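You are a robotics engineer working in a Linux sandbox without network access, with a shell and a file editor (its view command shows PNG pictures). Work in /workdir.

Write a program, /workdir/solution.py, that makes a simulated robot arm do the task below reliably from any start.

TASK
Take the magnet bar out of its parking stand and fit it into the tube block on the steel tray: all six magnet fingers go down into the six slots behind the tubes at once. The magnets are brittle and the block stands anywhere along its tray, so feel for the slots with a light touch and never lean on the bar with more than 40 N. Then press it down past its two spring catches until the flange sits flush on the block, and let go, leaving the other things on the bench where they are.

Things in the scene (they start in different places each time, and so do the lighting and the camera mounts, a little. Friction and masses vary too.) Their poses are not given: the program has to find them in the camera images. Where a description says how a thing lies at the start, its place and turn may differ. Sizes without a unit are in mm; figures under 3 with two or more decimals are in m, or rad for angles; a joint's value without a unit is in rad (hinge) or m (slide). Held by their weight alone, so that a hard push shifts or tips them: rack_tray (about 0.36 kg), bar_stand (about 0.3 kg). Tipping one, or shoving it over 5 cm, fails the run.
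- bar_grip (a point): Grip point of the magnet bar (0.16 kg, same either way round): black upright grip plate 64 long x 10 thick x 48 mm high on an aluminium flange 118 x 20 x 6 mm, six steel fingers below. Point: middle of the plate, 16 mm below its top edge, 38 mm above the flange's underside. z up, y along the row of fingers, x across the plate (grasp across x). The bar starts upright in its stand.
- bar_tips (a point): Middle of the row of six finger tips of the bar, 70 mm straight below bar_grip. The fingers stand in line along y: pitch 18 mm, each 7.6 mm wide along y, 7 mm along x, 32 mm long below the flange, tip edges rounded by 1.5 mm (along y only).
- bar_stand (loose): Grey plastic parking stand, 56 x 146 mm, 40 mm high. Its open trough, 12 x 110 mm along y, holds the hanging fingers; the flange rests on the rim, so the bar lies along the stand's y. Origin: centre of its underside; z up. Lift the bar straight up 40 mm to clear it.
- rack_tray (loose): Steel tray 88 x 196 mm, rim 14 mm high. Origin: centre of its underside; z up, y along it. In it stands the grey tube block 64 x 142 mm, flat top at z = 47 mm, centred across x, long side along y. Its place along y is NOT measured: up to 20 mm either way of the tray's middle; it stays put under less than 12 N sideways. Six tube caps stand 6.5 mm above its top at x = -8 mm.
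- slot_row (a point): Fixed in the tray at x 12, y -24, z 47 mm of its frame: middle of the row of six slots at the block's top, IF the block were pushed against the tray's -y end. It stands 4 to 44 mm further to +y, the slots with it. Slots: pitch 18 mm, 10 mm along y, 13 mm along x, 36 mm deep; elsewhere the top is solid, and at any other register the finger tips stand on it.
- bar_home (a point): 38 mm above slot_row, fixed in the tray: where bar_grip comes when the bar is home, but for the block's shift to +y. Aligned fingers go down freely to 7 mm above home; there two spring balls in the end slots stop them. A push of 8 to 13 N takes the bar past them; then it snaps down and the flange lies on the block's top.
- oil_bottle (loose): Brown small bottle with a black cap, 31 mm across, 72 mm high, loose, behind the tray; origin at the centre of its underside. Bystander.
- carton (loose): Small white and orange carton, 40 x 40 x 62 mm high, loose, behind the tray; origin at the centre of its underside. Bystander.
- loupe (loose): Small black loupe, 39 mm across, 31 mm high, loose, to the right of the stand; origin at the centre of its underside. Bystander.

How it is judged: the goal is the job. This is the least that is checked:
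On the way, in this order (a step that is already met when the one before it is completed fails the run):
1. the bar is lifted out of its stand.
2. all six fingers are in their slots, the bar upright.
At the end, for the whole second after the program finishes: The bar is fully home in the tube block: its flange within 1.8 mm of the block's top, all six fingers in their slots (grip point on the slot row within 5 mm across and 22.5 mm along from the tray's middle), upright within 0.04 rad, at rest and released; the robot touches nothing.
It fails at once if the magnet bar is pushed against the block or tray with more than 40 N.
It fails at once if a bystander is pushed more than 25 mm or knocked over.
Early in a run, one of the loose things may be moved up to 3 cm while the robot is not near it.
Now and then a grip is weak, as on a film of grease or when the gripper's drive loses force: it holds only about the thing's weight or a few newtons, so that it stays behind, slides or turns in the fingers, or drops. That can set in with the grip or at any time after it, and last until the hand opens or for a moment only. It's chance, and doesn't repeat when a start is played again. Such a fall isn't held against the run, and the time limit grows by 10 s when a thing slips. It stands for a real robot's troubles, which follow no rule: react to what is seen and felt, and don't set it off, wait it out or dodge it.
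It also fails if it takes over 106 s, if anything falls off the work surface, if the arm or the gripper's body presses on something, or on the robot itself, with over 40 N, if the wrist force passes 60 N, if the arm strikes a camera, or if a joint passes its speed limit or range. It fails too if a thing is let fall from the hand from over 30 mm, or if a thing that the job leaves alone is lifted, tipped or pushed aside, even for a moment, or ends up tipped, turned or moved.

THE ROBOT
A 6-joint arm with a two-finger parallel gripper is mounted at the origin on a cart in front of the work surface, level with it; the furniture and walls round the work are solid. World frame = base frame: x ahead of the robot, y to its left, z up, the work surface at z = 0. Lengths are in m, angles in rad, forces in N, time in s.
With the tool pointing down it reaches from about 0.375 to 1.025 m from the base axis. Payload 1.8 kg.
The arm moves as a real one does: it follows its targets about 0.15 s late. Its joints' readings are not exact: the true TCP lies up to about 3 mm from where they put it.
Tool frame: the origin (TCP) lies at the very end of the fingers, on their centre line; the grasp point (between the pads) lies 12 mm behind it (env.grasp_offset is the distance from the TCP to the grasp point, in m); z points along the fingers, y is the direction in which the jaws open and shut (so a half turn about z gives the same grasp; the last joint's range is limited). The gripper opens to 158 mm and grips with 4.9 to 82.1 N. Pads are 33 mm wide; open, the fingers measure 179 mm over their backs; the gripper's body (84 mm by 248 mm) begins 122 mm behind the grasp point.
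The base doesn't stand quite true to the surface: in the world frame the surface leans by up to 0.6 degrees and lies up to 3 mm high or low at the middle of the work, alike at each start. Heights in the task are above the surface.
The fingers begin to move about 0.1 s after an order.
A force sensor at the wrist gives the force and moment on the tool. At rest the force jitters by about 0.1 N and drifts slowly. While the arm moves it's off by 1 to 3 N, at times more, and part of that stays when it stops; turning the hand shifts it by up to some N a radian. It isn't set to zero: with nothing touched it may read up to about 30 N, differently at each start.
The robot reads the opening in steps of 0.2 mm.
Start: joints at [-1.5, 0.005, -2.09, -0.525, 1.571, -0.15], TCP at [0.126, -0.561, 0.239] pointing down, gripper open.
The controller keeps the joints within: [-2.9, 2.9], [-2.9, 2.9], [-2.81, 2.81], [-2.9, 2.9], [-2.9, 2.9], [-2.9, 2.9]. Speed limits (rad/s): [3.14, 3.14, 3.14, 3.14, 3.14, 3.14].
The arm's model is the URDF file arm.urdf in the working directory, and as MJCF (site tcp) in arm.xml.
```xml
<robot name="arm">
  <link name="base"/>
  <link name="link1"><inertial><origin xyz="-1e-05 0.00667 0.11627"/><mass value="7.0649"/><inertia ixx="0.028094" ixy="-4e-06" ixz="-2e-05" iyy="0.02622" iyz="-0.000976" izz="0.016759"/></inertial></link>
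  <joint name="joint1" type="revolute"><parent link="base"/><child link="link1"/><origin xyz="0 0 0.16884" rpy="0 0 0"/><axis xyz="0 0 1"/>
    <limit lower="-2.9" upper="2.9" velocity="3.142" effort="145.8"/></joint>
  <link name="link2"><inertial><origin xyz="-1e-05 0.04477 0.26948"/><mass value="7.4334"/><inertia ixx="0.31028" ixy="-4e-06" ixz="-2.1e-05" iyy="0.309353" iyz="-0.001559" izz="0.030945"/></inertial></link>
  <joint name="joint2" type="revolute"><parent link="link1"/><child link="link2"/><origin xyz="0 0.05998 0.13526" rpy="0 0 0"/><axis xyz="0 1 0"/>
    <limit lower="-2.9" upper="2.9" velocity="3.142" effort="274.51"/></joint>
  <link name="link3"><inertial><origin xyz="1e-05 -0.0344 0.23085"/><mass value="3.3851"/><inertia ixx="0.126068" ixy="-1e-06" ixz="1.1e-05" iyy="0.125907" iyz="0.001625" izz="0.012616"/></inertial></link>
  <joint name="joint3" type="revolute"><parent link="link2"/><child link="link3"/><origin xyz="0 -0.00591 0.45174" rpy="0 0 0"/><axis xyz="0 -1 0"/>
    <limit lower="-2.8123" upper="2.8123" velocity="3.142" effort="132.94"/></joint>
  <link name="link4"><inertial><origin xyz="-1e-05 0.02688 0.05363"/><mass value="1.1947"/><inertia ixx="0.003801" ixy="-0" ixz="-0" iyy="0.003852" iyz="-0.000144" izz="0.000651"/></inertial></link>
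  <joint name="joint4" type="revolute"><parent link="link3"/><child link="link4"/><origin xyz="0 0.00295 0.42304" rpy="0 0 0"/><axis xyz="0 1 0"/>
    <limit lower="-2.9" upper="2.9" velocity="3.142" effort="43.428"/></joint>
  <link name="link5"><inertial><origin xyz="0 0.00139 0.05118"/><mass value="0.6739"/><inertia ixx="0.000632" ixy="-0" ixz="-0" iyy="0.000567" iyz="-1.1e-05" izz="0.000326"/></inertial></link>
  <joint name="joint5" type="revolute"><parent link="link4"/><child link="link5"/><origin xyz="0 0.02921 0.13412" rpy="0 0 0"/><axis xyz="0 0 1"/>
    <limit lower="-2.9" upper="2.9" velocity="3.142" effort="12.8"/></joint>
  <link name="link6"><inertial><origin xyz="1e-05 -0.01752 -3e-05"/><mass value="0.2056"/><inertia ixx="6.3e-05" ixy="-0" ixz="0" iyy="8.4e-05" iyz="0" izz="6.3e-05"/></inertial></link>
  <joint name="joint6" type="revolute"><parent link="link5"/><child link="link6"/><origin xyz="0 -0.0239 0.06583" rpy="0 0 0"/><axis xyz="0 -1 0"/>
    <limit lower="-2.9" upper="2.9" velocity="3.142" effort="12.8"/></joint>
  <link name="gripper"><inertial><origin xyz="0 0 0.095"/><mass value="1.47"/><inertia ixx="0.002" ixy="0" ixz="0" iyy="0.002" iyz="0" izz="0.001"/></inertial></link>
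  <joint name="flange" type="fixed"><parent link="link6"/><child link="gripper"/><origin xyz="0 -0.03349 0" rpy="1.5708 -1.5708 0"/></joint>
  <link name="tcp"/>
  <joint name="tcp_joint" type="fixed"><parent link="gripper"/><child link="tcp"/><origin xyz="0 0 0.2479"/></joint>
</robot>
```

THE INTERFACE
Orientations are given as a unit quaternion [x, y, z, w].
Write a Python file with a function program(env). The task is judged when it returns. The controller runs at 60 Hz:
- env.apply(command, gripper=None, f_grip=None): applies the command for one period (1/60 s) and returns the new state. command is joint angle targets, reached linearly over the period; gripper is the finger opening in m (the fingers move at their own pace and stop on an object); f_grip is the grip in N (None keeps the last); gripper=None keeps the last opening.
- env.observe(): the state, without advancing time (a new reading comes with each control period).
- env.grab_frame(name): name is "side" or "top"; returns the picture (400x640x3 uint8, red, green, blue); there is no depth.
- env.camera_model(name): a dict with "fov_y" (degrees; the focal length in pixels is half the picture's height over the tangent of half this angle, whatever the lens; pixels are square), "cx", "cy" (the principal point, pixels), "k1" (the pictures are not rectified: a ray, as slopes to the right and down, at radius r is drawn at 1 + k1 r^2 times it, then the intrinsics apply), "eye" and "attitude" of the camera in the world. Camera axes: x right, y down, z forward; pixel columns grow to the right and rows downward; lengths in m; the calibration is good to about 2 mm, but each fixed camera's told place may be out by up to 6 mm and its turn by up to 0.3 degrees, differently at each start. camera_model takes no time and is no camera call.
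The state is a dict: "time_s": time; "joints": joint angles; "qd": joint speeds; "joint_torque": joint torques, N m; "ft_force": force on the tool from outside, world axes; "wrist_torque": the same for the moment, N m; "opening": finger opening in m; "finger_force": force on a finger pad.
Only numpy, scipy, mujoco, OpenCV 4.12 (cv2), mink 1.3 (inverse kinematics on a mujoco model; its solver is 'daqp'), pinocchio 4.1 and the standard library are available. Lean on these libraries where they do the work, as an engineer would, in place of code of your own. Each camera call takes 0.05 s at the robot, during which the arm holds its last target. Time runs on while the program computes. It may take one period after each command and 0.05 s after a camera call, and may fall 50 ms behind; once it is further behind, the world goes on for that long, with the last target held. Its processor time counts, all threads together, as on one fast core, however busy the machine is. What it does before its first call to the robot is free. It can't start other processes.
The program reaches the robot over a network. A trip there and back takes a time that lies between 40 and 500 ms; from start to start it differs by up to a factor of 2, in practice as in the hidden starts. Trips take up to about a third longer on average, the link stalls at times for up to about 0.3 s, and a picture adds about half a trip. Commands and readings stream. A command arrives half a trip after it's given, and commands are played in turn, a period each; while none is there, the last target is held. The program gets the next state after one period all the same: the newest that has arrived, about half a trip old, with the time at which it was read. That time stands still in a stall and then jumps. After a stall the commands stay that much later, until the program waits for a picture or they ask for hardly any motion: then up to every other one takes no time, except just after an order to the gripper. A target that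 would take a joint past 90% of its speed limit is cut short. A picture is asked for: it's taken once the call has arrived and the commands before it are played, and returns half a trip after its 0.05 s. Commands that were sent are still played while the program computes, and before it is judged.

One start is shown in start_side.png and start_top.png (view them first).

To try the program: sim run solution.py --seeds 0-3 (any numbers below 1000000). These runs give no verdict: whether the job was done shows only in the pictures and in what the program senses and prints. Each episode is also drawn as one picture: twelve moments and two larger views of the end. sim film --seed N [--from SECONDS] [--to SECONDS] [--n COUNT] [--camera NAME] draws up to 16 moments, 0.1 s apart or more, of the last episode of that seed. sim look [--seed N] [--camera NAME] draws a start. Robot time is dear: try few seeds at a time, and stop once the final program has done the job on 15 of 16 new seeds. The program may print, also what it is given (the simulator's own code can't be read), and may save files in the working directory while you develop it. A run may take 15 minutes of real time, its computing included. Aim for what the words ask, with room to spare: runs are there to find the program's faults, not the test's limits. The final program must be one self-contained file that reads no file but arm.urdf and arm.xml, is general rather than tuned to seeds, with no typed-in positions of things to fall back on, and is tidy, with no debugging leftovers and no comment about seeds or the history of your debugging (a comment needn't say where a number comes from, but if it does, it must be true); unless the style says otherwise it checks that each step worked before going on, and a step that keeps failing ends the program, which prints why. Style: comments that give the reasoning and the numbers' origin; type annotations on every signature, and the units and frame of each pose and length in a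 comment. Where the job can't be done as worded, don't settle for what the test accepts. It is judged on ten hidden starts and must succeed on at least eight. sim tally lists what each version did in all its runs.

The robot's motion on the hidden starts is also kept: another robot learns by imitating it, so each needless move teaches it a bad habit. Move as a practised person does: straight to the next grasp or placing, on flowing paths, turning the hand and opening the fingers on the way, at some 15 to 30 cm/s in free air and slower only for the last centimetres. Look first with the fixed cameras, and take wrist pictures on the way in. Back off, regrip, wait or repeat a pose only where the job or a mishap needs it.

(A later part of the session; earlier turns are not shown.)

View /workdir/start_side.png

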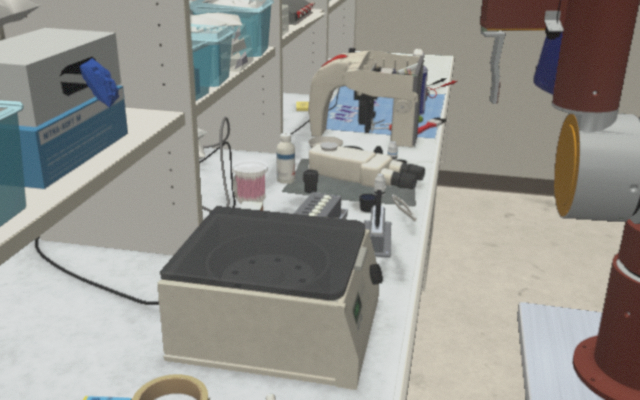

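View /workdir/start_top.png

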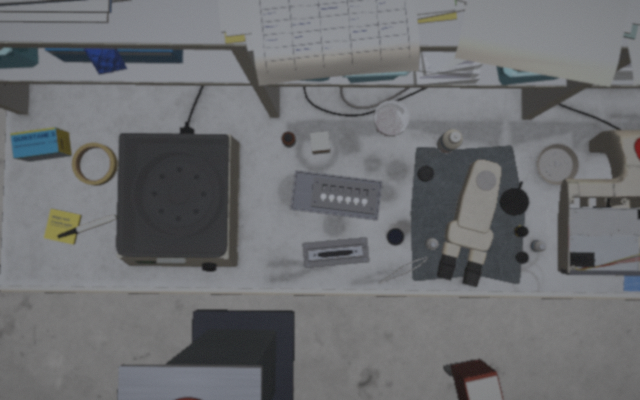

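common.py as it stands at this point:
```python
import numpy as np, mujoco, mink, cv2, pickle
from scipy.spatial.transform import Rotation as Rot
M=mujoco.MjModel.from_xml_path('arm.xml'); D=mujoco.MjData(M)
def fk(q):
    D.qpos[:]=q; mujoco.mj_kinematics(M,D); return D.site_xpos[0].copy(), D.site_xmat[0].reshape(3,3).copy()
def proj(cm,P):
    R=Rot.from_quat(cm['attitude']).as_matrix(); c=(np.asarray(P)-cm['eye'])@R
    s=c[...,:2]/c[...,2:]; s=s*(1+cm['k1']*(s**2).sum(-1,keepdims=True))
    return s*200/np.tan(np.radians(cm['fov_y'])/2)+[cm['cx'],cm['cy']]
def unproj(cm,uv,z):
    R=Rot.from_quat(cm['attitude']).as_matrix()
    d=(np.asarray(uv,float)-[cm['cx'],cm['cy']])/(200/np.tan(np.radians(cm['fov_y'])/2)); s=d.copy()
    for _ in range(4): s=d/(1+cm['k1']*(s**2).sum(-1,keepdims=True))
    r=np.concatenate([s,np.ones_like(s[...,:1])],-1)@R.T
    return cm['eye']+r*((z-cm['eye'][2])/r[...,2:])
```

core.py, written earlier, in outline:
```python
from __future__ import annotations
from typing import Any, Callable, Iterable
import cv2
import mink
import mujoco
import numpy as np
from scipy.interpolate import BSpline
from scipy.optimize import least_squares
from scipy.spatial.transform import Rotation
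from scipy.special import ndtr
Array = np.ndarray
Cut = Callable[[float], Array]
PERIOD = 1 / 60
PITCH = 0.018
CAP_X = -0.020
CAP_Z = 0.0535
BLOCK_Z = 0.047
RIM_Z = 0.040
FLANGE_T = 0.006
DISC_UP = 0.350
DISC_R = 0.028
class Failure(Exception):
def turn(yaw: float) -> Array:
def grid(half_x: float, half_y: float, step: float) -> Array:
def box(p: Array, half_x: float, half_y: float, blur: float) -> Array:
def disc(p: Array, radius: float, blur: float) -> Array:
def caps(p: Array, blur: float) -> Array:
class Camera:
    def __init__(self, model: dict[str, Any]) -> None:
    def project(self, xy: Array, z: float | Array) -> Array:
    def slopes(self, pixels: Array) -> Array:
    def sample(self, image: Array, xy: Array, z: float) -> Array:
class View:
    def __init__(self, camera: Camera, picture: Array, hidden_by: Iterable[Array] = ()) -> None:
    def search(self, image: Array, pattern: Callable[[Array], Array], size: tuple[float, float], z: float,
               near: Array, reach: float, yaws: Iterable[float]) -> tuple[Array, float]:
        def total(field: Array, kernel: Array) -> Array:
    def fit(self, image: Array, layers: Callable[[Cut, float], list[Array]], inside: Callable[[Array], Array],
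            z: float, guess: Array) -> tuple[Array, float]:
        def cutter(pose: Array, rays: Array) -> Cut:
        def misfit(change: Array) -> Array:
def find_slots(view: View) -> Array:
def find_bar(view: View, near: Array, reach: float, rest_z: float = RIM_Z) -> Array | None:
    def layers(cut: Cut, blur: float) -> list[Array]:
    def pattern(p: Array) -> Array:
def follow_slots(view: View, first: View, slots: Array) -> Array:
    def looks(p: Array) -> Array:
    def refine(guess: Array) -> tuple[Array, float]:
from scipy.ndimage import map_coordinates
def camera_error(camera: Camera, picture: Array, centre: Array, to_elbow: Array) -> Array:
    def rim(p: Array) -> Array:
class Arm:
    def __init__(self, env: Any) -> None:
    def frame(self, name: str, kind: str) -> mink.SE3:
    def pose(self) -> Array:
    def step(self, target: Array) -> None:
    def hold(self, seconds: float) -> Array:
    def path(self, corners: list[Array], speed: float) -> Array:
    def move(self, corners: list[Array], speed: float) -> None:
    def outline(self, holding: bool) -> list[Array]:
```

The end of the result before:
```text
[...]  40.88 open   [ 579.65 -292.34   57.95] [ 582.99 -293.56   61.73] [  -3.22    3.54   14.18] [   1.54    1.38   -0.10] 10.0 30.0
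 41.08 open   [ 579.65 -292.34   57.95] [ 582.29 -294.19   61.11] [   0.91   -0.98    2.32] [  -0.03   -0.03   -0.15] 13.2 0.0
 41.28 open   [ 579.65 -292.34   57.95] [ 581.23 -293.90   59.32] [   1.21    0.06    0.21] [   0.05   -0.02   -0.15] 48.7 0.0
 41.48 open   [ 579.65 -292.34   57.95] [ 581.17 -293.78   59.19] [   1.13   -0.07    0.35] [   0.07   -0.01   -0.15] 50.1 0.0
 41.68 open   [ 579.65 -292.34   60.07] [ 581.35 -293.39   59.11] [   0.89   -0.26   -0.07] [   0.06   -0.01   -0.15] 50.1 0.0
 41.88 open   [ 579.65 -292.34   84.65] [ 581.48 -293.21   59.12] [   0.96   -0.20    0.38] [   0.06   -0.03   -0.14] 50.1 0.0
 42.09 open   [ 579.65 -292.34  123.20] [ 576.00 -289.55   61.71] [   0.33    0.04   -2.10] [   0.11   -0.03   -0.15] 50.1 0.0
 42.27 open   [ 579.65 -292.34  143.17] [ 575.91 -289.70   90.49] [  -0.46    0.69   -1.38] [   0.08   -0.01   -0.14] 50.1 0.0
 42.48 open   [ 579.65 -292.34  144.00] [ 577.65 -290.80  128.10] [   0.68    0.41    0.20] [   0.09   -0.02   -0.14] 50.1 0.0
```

```bash
cd /workdir; python -c "
from common import *
cm,pics,log=pickle.load(open('data/run_1799213695649347960.pkl','rb'))
print([(p[0],p[2]['time_s']) for p in pics])
cv2.imwrite('/tmp/a.png',cv2.resize(pics[0][1][0:150,160:480,::-1],None,fx=5,fy=5,interpolation=cv2.INTER_CUBIC))
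cv2.imwrite('/tmp/b.png',cv2.resize(pics[-3 if pics[-3][0]=='side' else -2][1][0:260,0:440,::-1],None,fx=4,fy=4,interpolation=cv2.INTER_CUBIC))
"; sim film --seed 4 --from 10.1 --to 11.7 --n 4 --camera side
```

View /tmp/a.png

View /tmp/b.png

View /workdir/pics/part_0_5.png

```text
[('top', 0.425), ('side', 0.7333), ('top', 2.9833), ('top', 6.5667), ('side', 6.8833), ('top', 9.5), ('side', 9.7917), ('side', 43.0167)]
picture: /workdir/pics/part_1_4.png
```

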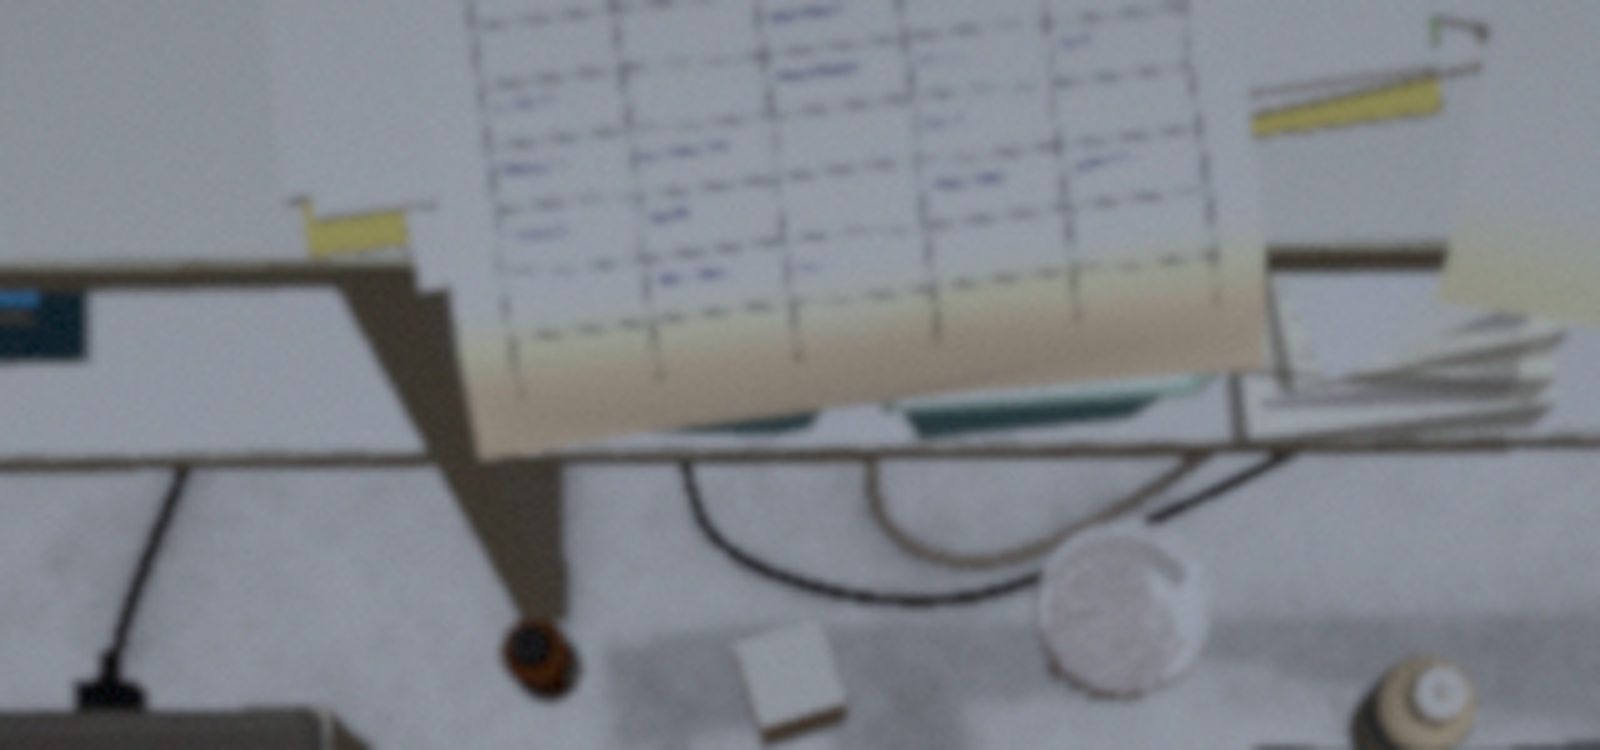

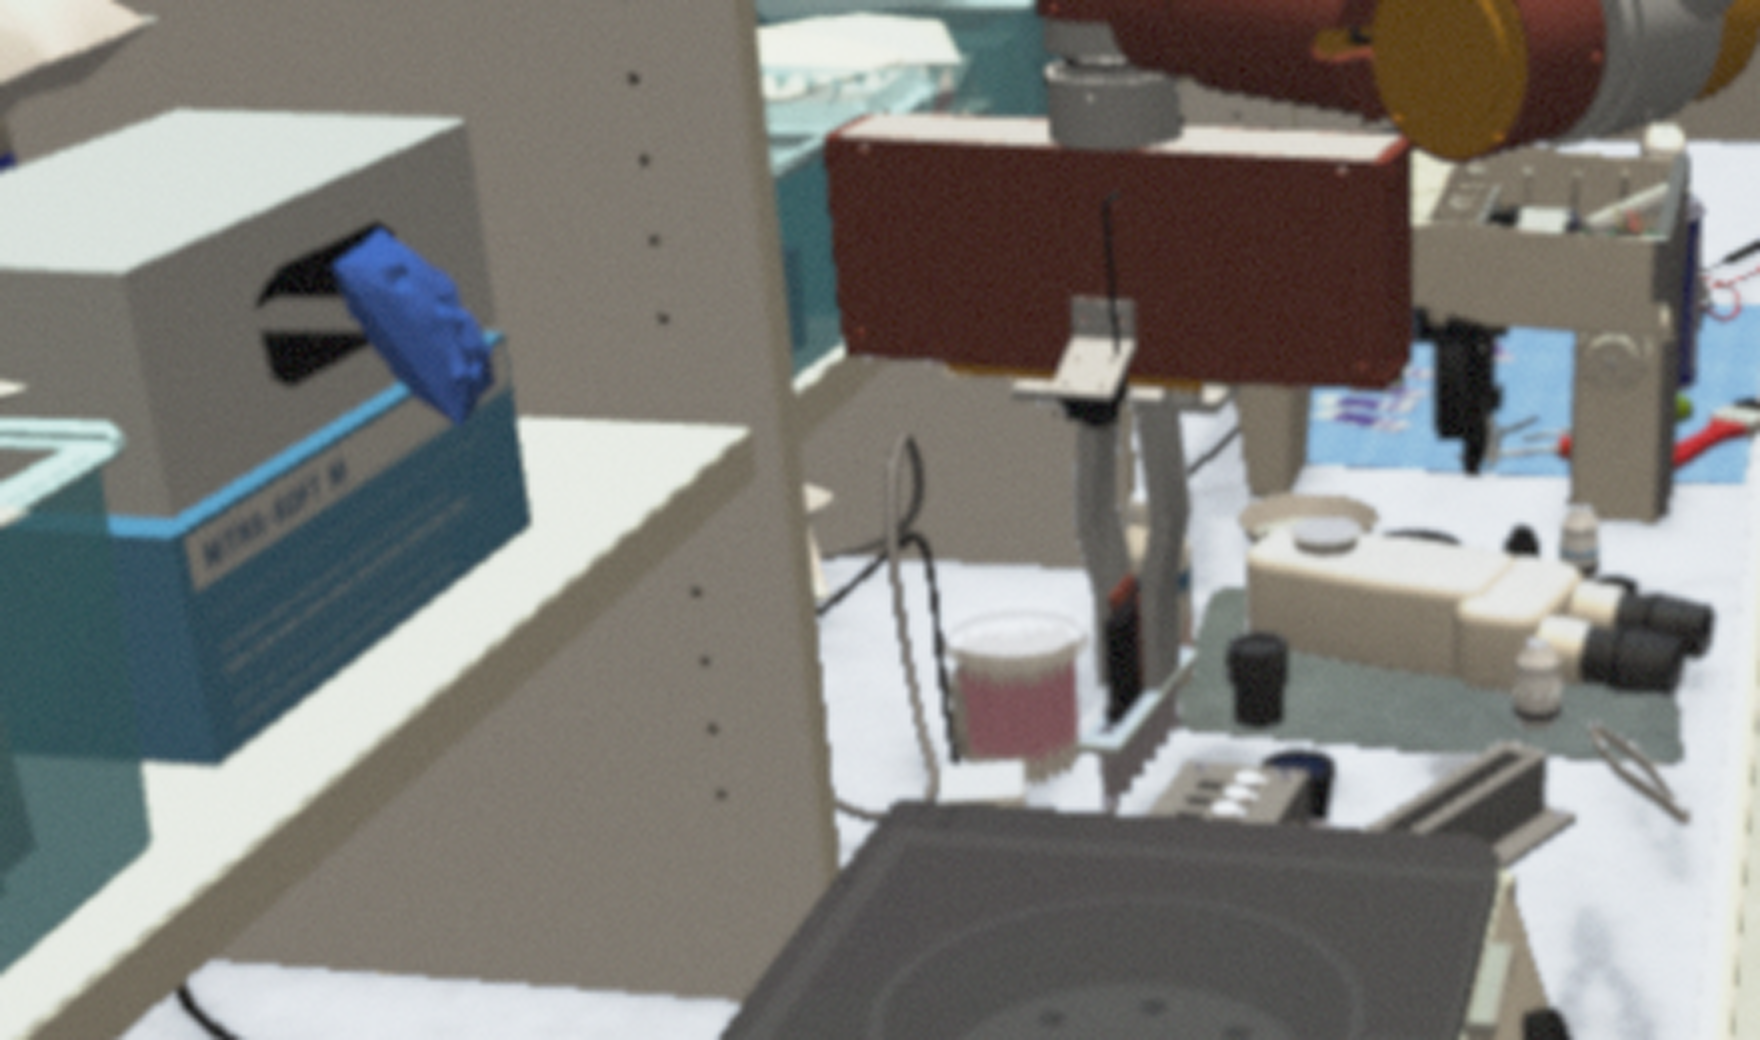

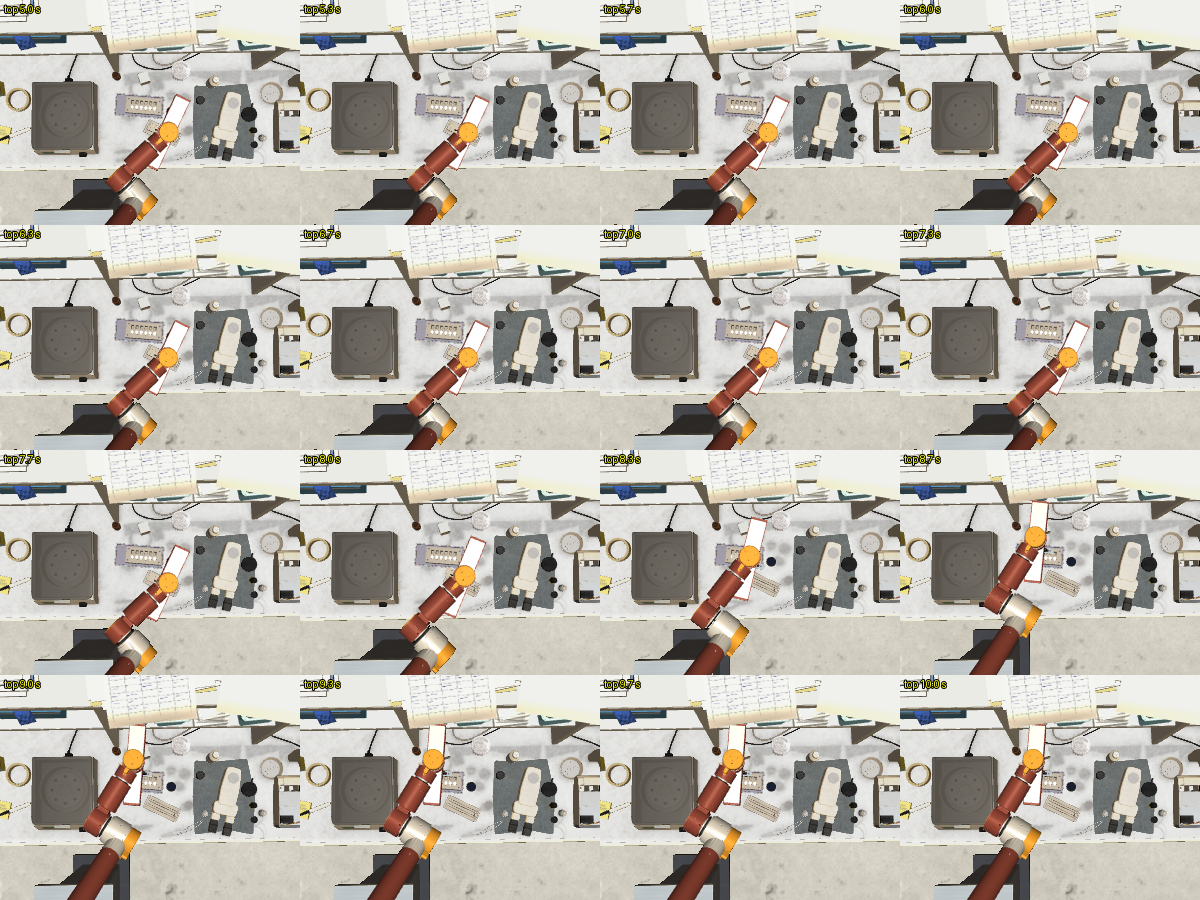

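```bash
cd /workdir; cat > t4.py <<'E'
from common import *
cm,pics,log=pickle.load(open('data/run_1799213695649347960.pkl','rb'))
def ray(c,uv):
    p=unproj(c,uv,0.0); d=p-c['eye']; return c['eye'],d
def tri(ut,us):
    e1,d1=ray(cm['top'],ut); e2,d2=ray(cm['side'],us)
    t=np.linalg.solve(np.c_[d1[[0,2]],-d2[[0,2]]],(e2-e1)[[0,2]]); return (e1+t[0]*d1).round(4),(e2+t[1]*d2).round(4)
z=lambda u,v:(160+u/5-.4,v/5-.4); s=lambda u,v:(u/4-.4,v/4-.4)
print('top edge',tri(z(700,452),s(748,430)),tri(z(700,452),s(0,1025)),tri(z(700,452),s(800,392)))
print('bottom',tri(z(700,463),s(750,465)),tri(z(700,463),s(120,1040)))
print('upright foot',unproj(cm['top'],[z(530,620),z(568,620)],0.0))
print('bin',unproj(cm['top'],[z(930,437),z(900,402),z(780,432)],0.26),unproj(cm['top'],[z(900,402)],0.36))
print('paper',[unproj(cm['top'],[z(480,460),z(1260,370)],h).round(3) for h in (.5,.6)],unproj(cm['top'],z(200,270),0.6))
E
python t4.py
```

View /workdir/pics/part_1_4.png

```text
top edge (array([ 0.7241, -0.2649,  0.2765]), array([ 0.7241, -0.1618,  0.2765])) (array([ 0.7222, -0.2652,  0.2848]), array([0.7222, 0.3424, 0.2848])) (array([ 0.7248, -0.2648,  0.2735]), array([ 0.7248, -0.2251,  0.2735]))
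bottom (array([ 0.7232, -0.2643,  0.2628]), array([ 0.7232, -0.1578,  0.2628])) (array([ 0.7253, -0.264 ,  0.2537]), array([0.7253, 0.2971, 0.2537]))
upright foot [[ 0.71316242 -0.17527614  0.        ]
 [ 0.71282986 -0.19267197  0.        ]]
bin [[ 0.73206784 -0.35075217  0.26      ]
 [ 0.74558743 -0.33977023  0.26      ]
 [ 0.73505496 -0.29447191  0.26      ]] [[ 0.72041078 -0.33701064  0.36      ]]
paper [array([[ 0.67 , -0.208,  0.5  ],
       [ 0.693, -0.441,  0.5  ]]), array([[ 0.647, -0.219,  0.6  ],
       [ 0.667, -0.426,  0.6  ]])] [ 0.69887588 -0.14538725  0.6       ]
```

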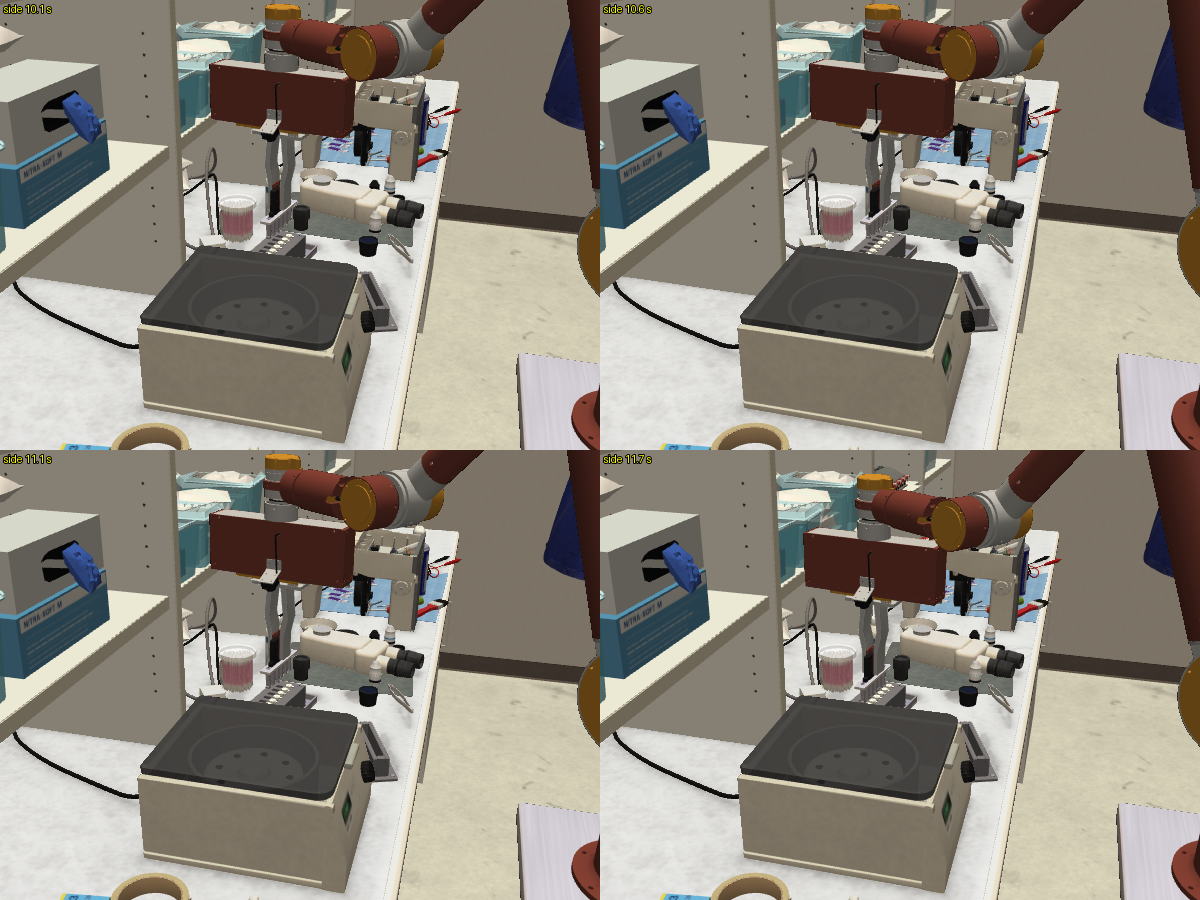

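```bash
cd /workdir; cat > t5.py <<'E'
from core import *
import pickle,io,contextlib
cm,pics,log=pickle.load(open('data/run_1799213695649347960.pkl','rb'))
cam=Camera(cm['top']); ref=pics[0][1].astype(np.float32).mean(2)
hp=lambda g:cv2.GaussianBlur(g,(0,0),1.5)-cv2.GaussianBlur(g,(0,0),6)
r=hp(ref); X=[]
P=[(430,175),(385,120),(450,140),(400,272),(500,265),(290,270),(95,170),(65,235),(190,125),(550,160)]
for s in range(80):
    im=cv2.imread(f'data/look_top_{s}.png')[...,::-1]; g=hp(im.astype(np.float32).mean(2)); a=[];b=[]
    for u,v in P:
        T=r[v-20:v+21,u-20:u+21]; x0=max(0,u-65); S=g[v-65:v+66,x0:u+66]; sc=cv2.matchTemplate(S,T,cv2.TM_CCOEFF_NORMED); _,m,_,l=cv2.minMaxLoc(sc)
        a.append((u,v)); b.append((x0+l[0]+20,v-65+l[1]+20))
    A,inl=cv2.estimateAffinePartial2D(np.float32(a),np.float32(b),ransacReprojThreshold=2.5)
    w=cv2.warpAffine(im,A,(640,400),flags=cv2.WARP_INVERSE_MAP|cv2.INTER_LINEAR,borderMode=1)
    with contextlib.redirect_stdout(io.StringIO()):
        v=View(cam,w); sl=find_slots(v); bar=find_bar(v,cam.eye,0.22)
    X.append(np.r_[sl,bar,inl.sum()])
X=np.array(X); np.set_printoptions(suppress=True,precision=3,linewidth=160); np.save('data/dist.npy',X)
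print(X[:6]); print(np.percentile(X,[0,5,25,50,75,95,100],axis=0))
E
OMP_NUM_THREADS=1 python t5.py
cat > t6.py <<'E'
from common import *
cm,pics,log=pickle.load(open('data/run_1799213695649347960.pkl','rb'))
np.set_printoptions(suppress=True,linewidth=220,formatter={'float':lambda x:'%6.2f'%x})
t=np.array([l[2]['time_s'] for l in log]); C=np.array([l[0] for l in log]); Q=np.array([l[2]['joints'] for l in log]); T=np.array([l[2]['joint_torque'] for l in log])
for a,b,n in ((6.9,9.0,4),(16.2,21,8),(23,29,12)):
    i0=np.searchsorted(t,a)
    for i in range(i0,np.searchsorted(t,b),n): print('%5.2f'%t[i],(C[i]-C[i0])[:4]*1e3,'|',(Q[i]-C[i0])[:4]*1e3,'|',T[i][:4]-T[i0][:4])
    print()
E
python t6.py
```

```text
[[ 0.603 -0.28  -0.219  0.484 -0.264 -0.168 10.   ]
 [ 0.59  -0.32   0.191  0.405 -0.234  0.016  8.   ]
 [ 0.581 -0.271 -0.188  0.411 -0.273 -0.038  9.   ]
 [ 0.596 -0.387  0.033  0.455 -0.311 -0.186 10.   ]
 [ 0.584 -0.32  -0.186  0.395 -0.222  0.374  9.   ]
 [ 0.589 -0.266 -0.096  0.456 -0.364 -0.464 10.   ]]
[[ 0.524 -0.389 -0.221  0.366 -0.364 -0.697  6.   ]
 [ 0.545 -0.371 -0.208  0.383 -0.344 -0.508  7.   ]
 [ 0.559 -0.342 -0.126  0.404 -0.318 -0.161  8.   ]
 [ 0.579 -0.3   -0.031  0.418 -0.277 -0.006  9.   ]
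 [ 0.591 -0.271  0.085  0.435 -0.241  0.193 10.   ]
 [ 0.603 -0.238  0.201  0.467 -0.222  0.5   10.   ]
 [ 0.616 -0.224  0.212  0.484 -0.208  0.697 10.   ]]
 6.90 [  0.00   0.00   0.00   0.00] | [  0.81  -0.15   0.14  -0.58] | [  0.00   0.00   0.00   0.00]
 6.97 [  0.00  -0.51   0.08   0.59] | [  0.81  -0.15   0.13  -0.59] | [ -0.38   0.01  -0.01   0.18]
 7.03 [  0.00  -2.85   0.44   3.30] | [  0.81  -0.14   0.12  -0.61] | [ -0.66   0.13  -0.09   0.19]
 7.09 [  0.00  -8.09   1.29   9.38] | [  0.81  -0.14   0.12  -0.61] | [ -0.72   0.11  -0.09   0.17]
 7.16 [  0.00 -16.98   2.80  19.78] | [  0.81  -0.14   0.12  -0.61] | [ -0.64  -0.63  -0.04   0.35]
 7.23 [  0.02 -29.92   5.19  35.11] | [  0.81  -0.14   0.12  -0.61] | [ -0.77  -6.73   0.36   1.01]
 7.29 [  0.08 -47.00   8.70  55.70] | [  0.81  -0.14   0.12  -0.61] | [ -1.26 -18.54   1.08   2.71]
 7.37 [  0.28 -67.97  13.63  81.60] | [  0.75  -0.32   0.13  -0.15] | [ -1.69 -35.56   3.31   5.97]
 7.42 [  0.90 -92.30  20.35 112.65] | [  0.49  -3.20  -0.33   6.65] | [ -2.05 -39.43   6.04   5.06]
 7.48 [  2.70 -119.00  29.37 148.36] | [  0.87 -11.78  -1.28  20.86] | [ -2.28 -41.31  12.25   4.21]
 7.56 [  8.11 -145.85  41.52 187.36] | [  0.71 -28.36  -0.23  38.86] | [ -2.53 -38.81  17.01   4.85]
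 7.62 [ 23.25 -164.89  57.05 221.94] | [  0.68 -47.19   3.67  60.53] | [ -1.83 -37.38  16.69   4.72]
 7.66 [ 47.32 -168.58  72.30 240.88] | [  0.77 -57.86   6.33  72.83] | [ -0.95 -36.66  16.67   4.89]
 7.77 [ 73.52 -164.70  86.88 251.59] | [  0.67 -96.78  17.22 121.60] | [  8.82 -34.60  18.18   4.98]
 7.83 [ 99.89 -157.98 101.82 259.80] | [  1.29 -122.86  26.76 157.12] | [ 17.20 -28.58  19.30   4.76]
 7.89 [125.67 -149.56 117.12 266.67] | [  6.66 -143.67  38.17 187.01] | [ 20.67 -18.65  18.59   4.49]
 7.95 [150.28 -139.96 132.49 272.46] | [ 20.18 -158.07  51.61 210.64] | [ 18.05 -12.92  16.76   4.72]
 8.03 [173.24 -129.63 147.54 277.17] | [ 44.07 -164.72  68.43 232.37] | [ 16.12 -15.81  16.88   4.83]
 8.10 [194.11 -118.97 161.81 280.78] | [ 71.36 -163.37  83.48 248.84] | [ 15.64   3.37  19.65   4.02]
 8.17 [212.58 -108.34 174.85 283.18] | [ 97.31 -160.95  97.96 258.34] | [ 13.88   6.85  20.18   4.28]
 8.23 [228.40 -98.08 186.22 284.30] | [122.45 -153.89 114.15 264.56] | [ 13.70   4.31  18.07   4.79]
 8.30 [241.40 -88.50 195.55 284.05] | [146.39 -144.51 128.97 270.98] | [ 13.64   1.85  19.11   4.42]
 8.36 [251.50 -79.81 202.56 282.38] | [166.34 -135.52 141.40 275.53] | [ 12.77   0.24  19.57   4.24]
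 8.43 [258.66 -72.23 207.05 279.28] | [189.35 -123.59 157.03 279.40] | [ 13.11   0.58  19.69   4.32]
 8.49 [262.88 -66.06 208.96 275.02] | [205.71 -113.71 169.02 281.45] | [ 12.92  -0.39  19.17   4.27]
 8.57 [264.45 -61.97 208.87 270.84] | [224.66 -100.72 183.10 282.59] | [ 11.85  -2.47  18.42   4.39]
 8.62 [264.69 -60.20 208.33 268.53] | [236.87 -91.22 192.00 282.60] | [ 11.63  -3.58  18.16   3.87]
 8.70 [264.71 -59.83 208.18 268.01] | [249.15 -80.41 200.37 282.60] | [ 11.27  -4.64  17.99   1.99]
 8.75 [264.71 -59.82 208.18 268.00] | [255.12 -74.22 203.93 282.64] | [ 11.02  -5.54  18.01  -0.04]
 8.82 [264.71 -59.82 208.18 268.00] | [260.27 -67.52 206.20 282.15] | [ 11.19  -7.07  18.68  -1.86]
 8.88 [264.71 -59.82 208.18 268.00] | [262.75 -62.88 206.51 277.92] | [ 11.90  -8.47  20.01  -1.55]
 8.95 [264.71 -59.82 208.18 268.00] | [263.69 -60.81 207.01 273.94] | [ 12.60  -7.28  19.62  -1.34]

16.22 [  0.00   0.00   0.00   0.00] | [  0.05   4.42  -0.58  -7.93] | [  0.00   0.00   0.00   0.00]
16.34 [ -0.03  -7.00   2.17   9.16] | [  0.04   4.42  -0.58  -7.94] | [ -0.04  -0.19  -0.05  -0.03]
16.49 [ -8.42  -2.13   7.48   9.62] | [  0.04   4.42  -0.58  -7.94] | [  0.02 -31.72   4.17   4.65]
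16.60 [-12.32   0.16  10.01   9.85] | [ -0.04   1.90  -1.29  -1.89] | [  0.18 -31.10   8.01   5.12]
16.75 [-12.32   0.16  10.01   9.85] | [ -4.53  -0.00  -0.19   6.09] | [ -0.82 -24.16  15.94   4.90]
16.87 [-12.32   0.16  10.01   9.85] | [-11.78   0.24   4.78   8.69] | [  3.10 -23.22  15.33   4.65]
17.02 [-12.32   0.16  10.01   9.85] | [-12.76   0.30   8.27   8.76] | [  1.27 -24.48  15.33   5.24]
17.15 [-12.32   0.16  10.01   9.85] | [-12.54   0.25   8.98   9.80] | [  1.85 -24.93  15.53   4.68]
17.27 [-12.32   0.16  10.01   9.85] | [-12.64   0.24   9.55   9.78] | [  2.33 -25.11  15.36   4.74]
17.41 [-12.32   0.35   9.96   9.61] | [-12.72   0.26   9.78   9.81] | [  2.60 -25.30  15.43   4.67]
17.55 [-12.32   1.11   9.72   8.62] | [-12.64   0.24   9.91   9.80] | [  3.01 -25.53  15.46   4.72]
17.65 [-12.32   1.86   9.49   7.63] | [-12.64   0.25   9.95   9.80] | [  3.35 -25.03  15.44   4.71]
17.82 [-12.32   2.62   9.26   6.64] | [-12.65   0.25   9.94   9.81] | [  3.76 -20.94  15.00   3.99]
17.96 [-12.32   3.38   9.03   5.65] | [-12.67   0.25   9.94   9.80] | [  4.12 -15.66  14.28   2.83]
18.08 [-12.32   4.14   8.80   4.66] | [-12.64   0.24   9.95   9.80] | [  4.48  -9.62  13.37   1.54]
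18.22 [-12.32   4.90   8.57   3.67] | [-12.63   0.25   9.94   9.81] | [  4.90  -2.64  12.21  -0.07]
18.36 [-12.32   5.66   8.34   2.68] | [-12.66   2.03   9.75   8.96] | [  5.21  -4.69  10.63  -1.06]
18.48 [-12.32   6.42   8.11   1.69] | [-12.66   3.65  10.06   5.91] | [  5.54  -4.50   9.17  -0.87]
18.62 [-12.32   7.19   7.89   0.70] | [-12.63   5.06   9.92   4.29] | [  5.90  -5.07   7.25  -1.03]
18.74 [-12.32   7.95   7.66  -0.29] | [-12.65   5.86  10.01   2.80] | [  6.27  -4.65   5.41  -0.97]
18.88 [-12.32   8.71   7.44  -1.28] | [-12.66   6.75   9.99   1.58] | [  6.68  -4.77   2.92  -0.98]
19.02 [-12.32   9.48   7.22  -2.26] | [-12.66   7.50   9.68   0.16] | [  7.01  -4.56   2.17  -0.84]
19.15 [-12.32  10.24   6.99  -3.25] | [-12.62   8.34   8.20  -0.44] | [  7.30  -4.97   2.82  -1.04]
19.29 [-12.32  11.01   6.77  -4.24] | [-12.64   9.10   7.67  -1.76] | [  7.70  -4.82   2.49  -0.95]
19.41 [-12.32  11.78   6.55  -5.23] | [-12.70   9.73   7.39  -2.73] | [  8.08  -4.74   2.41  -0.95]
19.52 [-12.32  12.55   6.33  -6.21] | [-12.71  10.31   7.21  -3.63] | [  8.41  -4.64   2.28  -0.80]
19.68 [-12.32  13.31   6.11  -7.20] | [-12.77  11.26   6.86  -4.77] | [  8.98  -4.71   2.23  -0.80]
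19.82 [-12.32  14.08   5.90  -8.19] | [-12.79  12.10   6.55  -5.75] | [  9.53  -4.68   2.19  -0.82]
19.94 [-12.32  14.85   5.68  -9.17] | [-12.79  12.83   6.32  -6.64] | [  9.99  -4.61   2.13  -0.86]
20.09 [-12.32  15.62   5.46 -10.16] | [-12.80  13.69   6.05  -7.73] | [ 10.62  -4.73   2.11  -0.85]
20.21 [-12.32  16.39   5.25 -11.15] | [-12.80  14.37   5.85  -8.57] | [ 11.03  -4.72   2.07  -0.77]
20.35 [-12.32  17.17   5.03 -12.13] | [-12.80  15.19   5.61  -9.61] | [ 11.70  -4.71   2.10  -0.80]
20.49 [-12.32  17.94   4.82 -13.12] | [-12.81  16.01   5.37 -10.65] | [ 12.23  -4.81   2.07  -0.89]
20.62 [-12.32  18.71   4.61 -14.10] | [-12.85  16.76   5.22 -11.73] | [ 12.92  -4.76   1.94  -0.81]
20.75 [-12.32  19.49   4.40 -15.09] | [-12.89  17.48   5.05 -12.69] | [ 13.42  -4.69   1.99  -0.81]
20.88 [-12.32  20.26   4.19 -16.08] | [-12.92  18.20   4.86 -13.63] | [ 14.07  -4.80   1.80  -0.70]

23.01 [  0.00   0.00   0.00   0.00] | [  0.29  -0.40   0.13   0.50] | [  0.00   0.00   0.00   0.00]
23.20 [  0.00   0.00   0.00   0.00] | [  0.29  -0.01   0.02   0.04] | [ -0.45   0.21  -0.06   0.02]
23.38 [  0.00   0.00   0.00   0.00] | [  0.29  -0.01   0.00   0.01] | [ -0.86   0.13  -0.02  -0.02]
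23.61 [  0.08   0.15   0.25   0.10] | [  0.29  -0.01   0.00   0.00] | [ -1.42   0.07  -0.02  -0.05]
23.80 [  0.30   0.59   0.99   0.40] | [  0.29  -0.01   0.00   0.00] | [ -1.83   0.21   0.05  -0.03]
23.98 [  0.53   1.03   1.73   0.70] | [  0.29  -0.01   0.00   0.01] | [ -1.64   2.07   1.41   0.22]
24.20 [  0.75   1.47   2.47   1.01] | [  0.28   0.93  -0.01  -0.01] | [ -1.19  -0.13   4.35   0.57]
24.40 [  0.97   1.91   3.21   1.31] | [  0.29   1.30   0.06  -0.06] | [ -0.37   0.19   8.27   1.13]
24.57 [  1.20   2.35   3.96   1.61] | [  0.29   1.60   0.07  -0.08] | [  0.60   0.18  12.24   1.68]
24.81 [  1.42   2.79   4.70   1.91] | [  0.46   2.34   1.84   0.35] | [  2.40  -0.53  13.30   2.58]
25.00 [  1.65   3.23   5.44   2.21] | [  1.33   2.61   3.69   0.36] | [  0.83  -0.44  13.28   3.41]
25.21 [  1.87   3.67   6.19   2.52] | [  1.78   3.00   4.70   0.58] | [  0.73  -0.31  13.68   4.26]
25.39 [  0.00   0.00   0.00   0.00] | [  1.88   3.46   5.13   0.94] | [  0.67  -0.56  14.31   5.13]
25.60 [  0.00   0.00   0.00   0.00] | [  1.98   3.71   5.72   1.91] | [ -3.47 -13.08   6.36   4.18]
25.80 [  0.00   0.00   0.00   0.00] | [  1.99   3.60   5.17   1.21] | [ -6.19 -24.27   0.38   2.96]
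26.00 [  0.00   0.00   0.00   0.00] | [  1.64   3.20   2.11   1.13] | [ -9.04 -29.49   0.33   2.37]
26.21 [ -0.02  -0.04  -0.06  -0.03] | [  1.78   0.93   0.55   1.21] | [-12.09 -28.41   0.33   1.78]
26.40 [ -0.24  -0.48  -0.80  -0.33] | [  1.77   0.18   0.16   1.21] | [-14.93 -28.60   0.28   1.15]
26.60 [ -0.47  -0.92  -1.54  -0.63] | [  1.74  -0.27  -0.21   1.09] | [-18.41 -28.53   0.05   0.46]
26.81 [ -0.70  -1.36  -2.28  -0.93] | [  0.52  -0.78  -1.14   1.18] | [-17.00 -28.39   0.17  -0.47]
26.99 [ -0.92  -1.80  -3.03  -1.23] | [ -0.13  -1.00  -2.15   0.11] | [-17.37 -28.70   0.59  -0.36]
27.18 [ -1.15  -2.24  -3.77  -1.53] | [ -0.52  -1.47  -2.79  -0.56] | [-17.65 -28.62   0.73  -0.45]
27.40 [ -1.37  -2.68  -4.51  -1.83] | [ -0.92  -1.99  -3.45  -1.17] | [-17.64 -28.58   0.71  -0.46]
27.61 [ -1.60  -3.12  -5.25  -2.13] | [ -1.24  -2.44  -4.13  -1.59] | [-17.67 -28.61   0.74  -0.46]
27.80 [ -1.83  -3.56  -5.99  -2.43] | [ -1.47  -2.87  -4.82  -1.93] | [-17.72 -28.53   0.74  -0.45]
27.99 [ -2.05  -4.00  -6.73  -2.73] | [ -1.70  -3.31  -5.55  -2.24] | [-17.66 -28.51   0.77  -0.42]
28.20 [ -2.28  -4.44  -7.46  -3.03] | [ -1.92  -3.74  -6.28  -2.54] | [-17.69 -28.52   0.77  -0.48]
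28.40 [ -2.51  -4.88  -8.20  -3.33] | [ -2.16  -4.21  -7.07  -2.86] | [-17.65 -28.40   0.73  -0.45]
28.60 [ -2.74  -5.32  -8.94  -3.62] | [ -2.38  -4.62  -7.76  -3.16] | [-17.61 -28.51   0.63  -0.46]
28.80 [ -2.96  -5.76  -9.68  -3.92] | [ -2.61  -5.08  -8.53  -3.46] | [-17.74 -28.34   0.78  -0.50]
```

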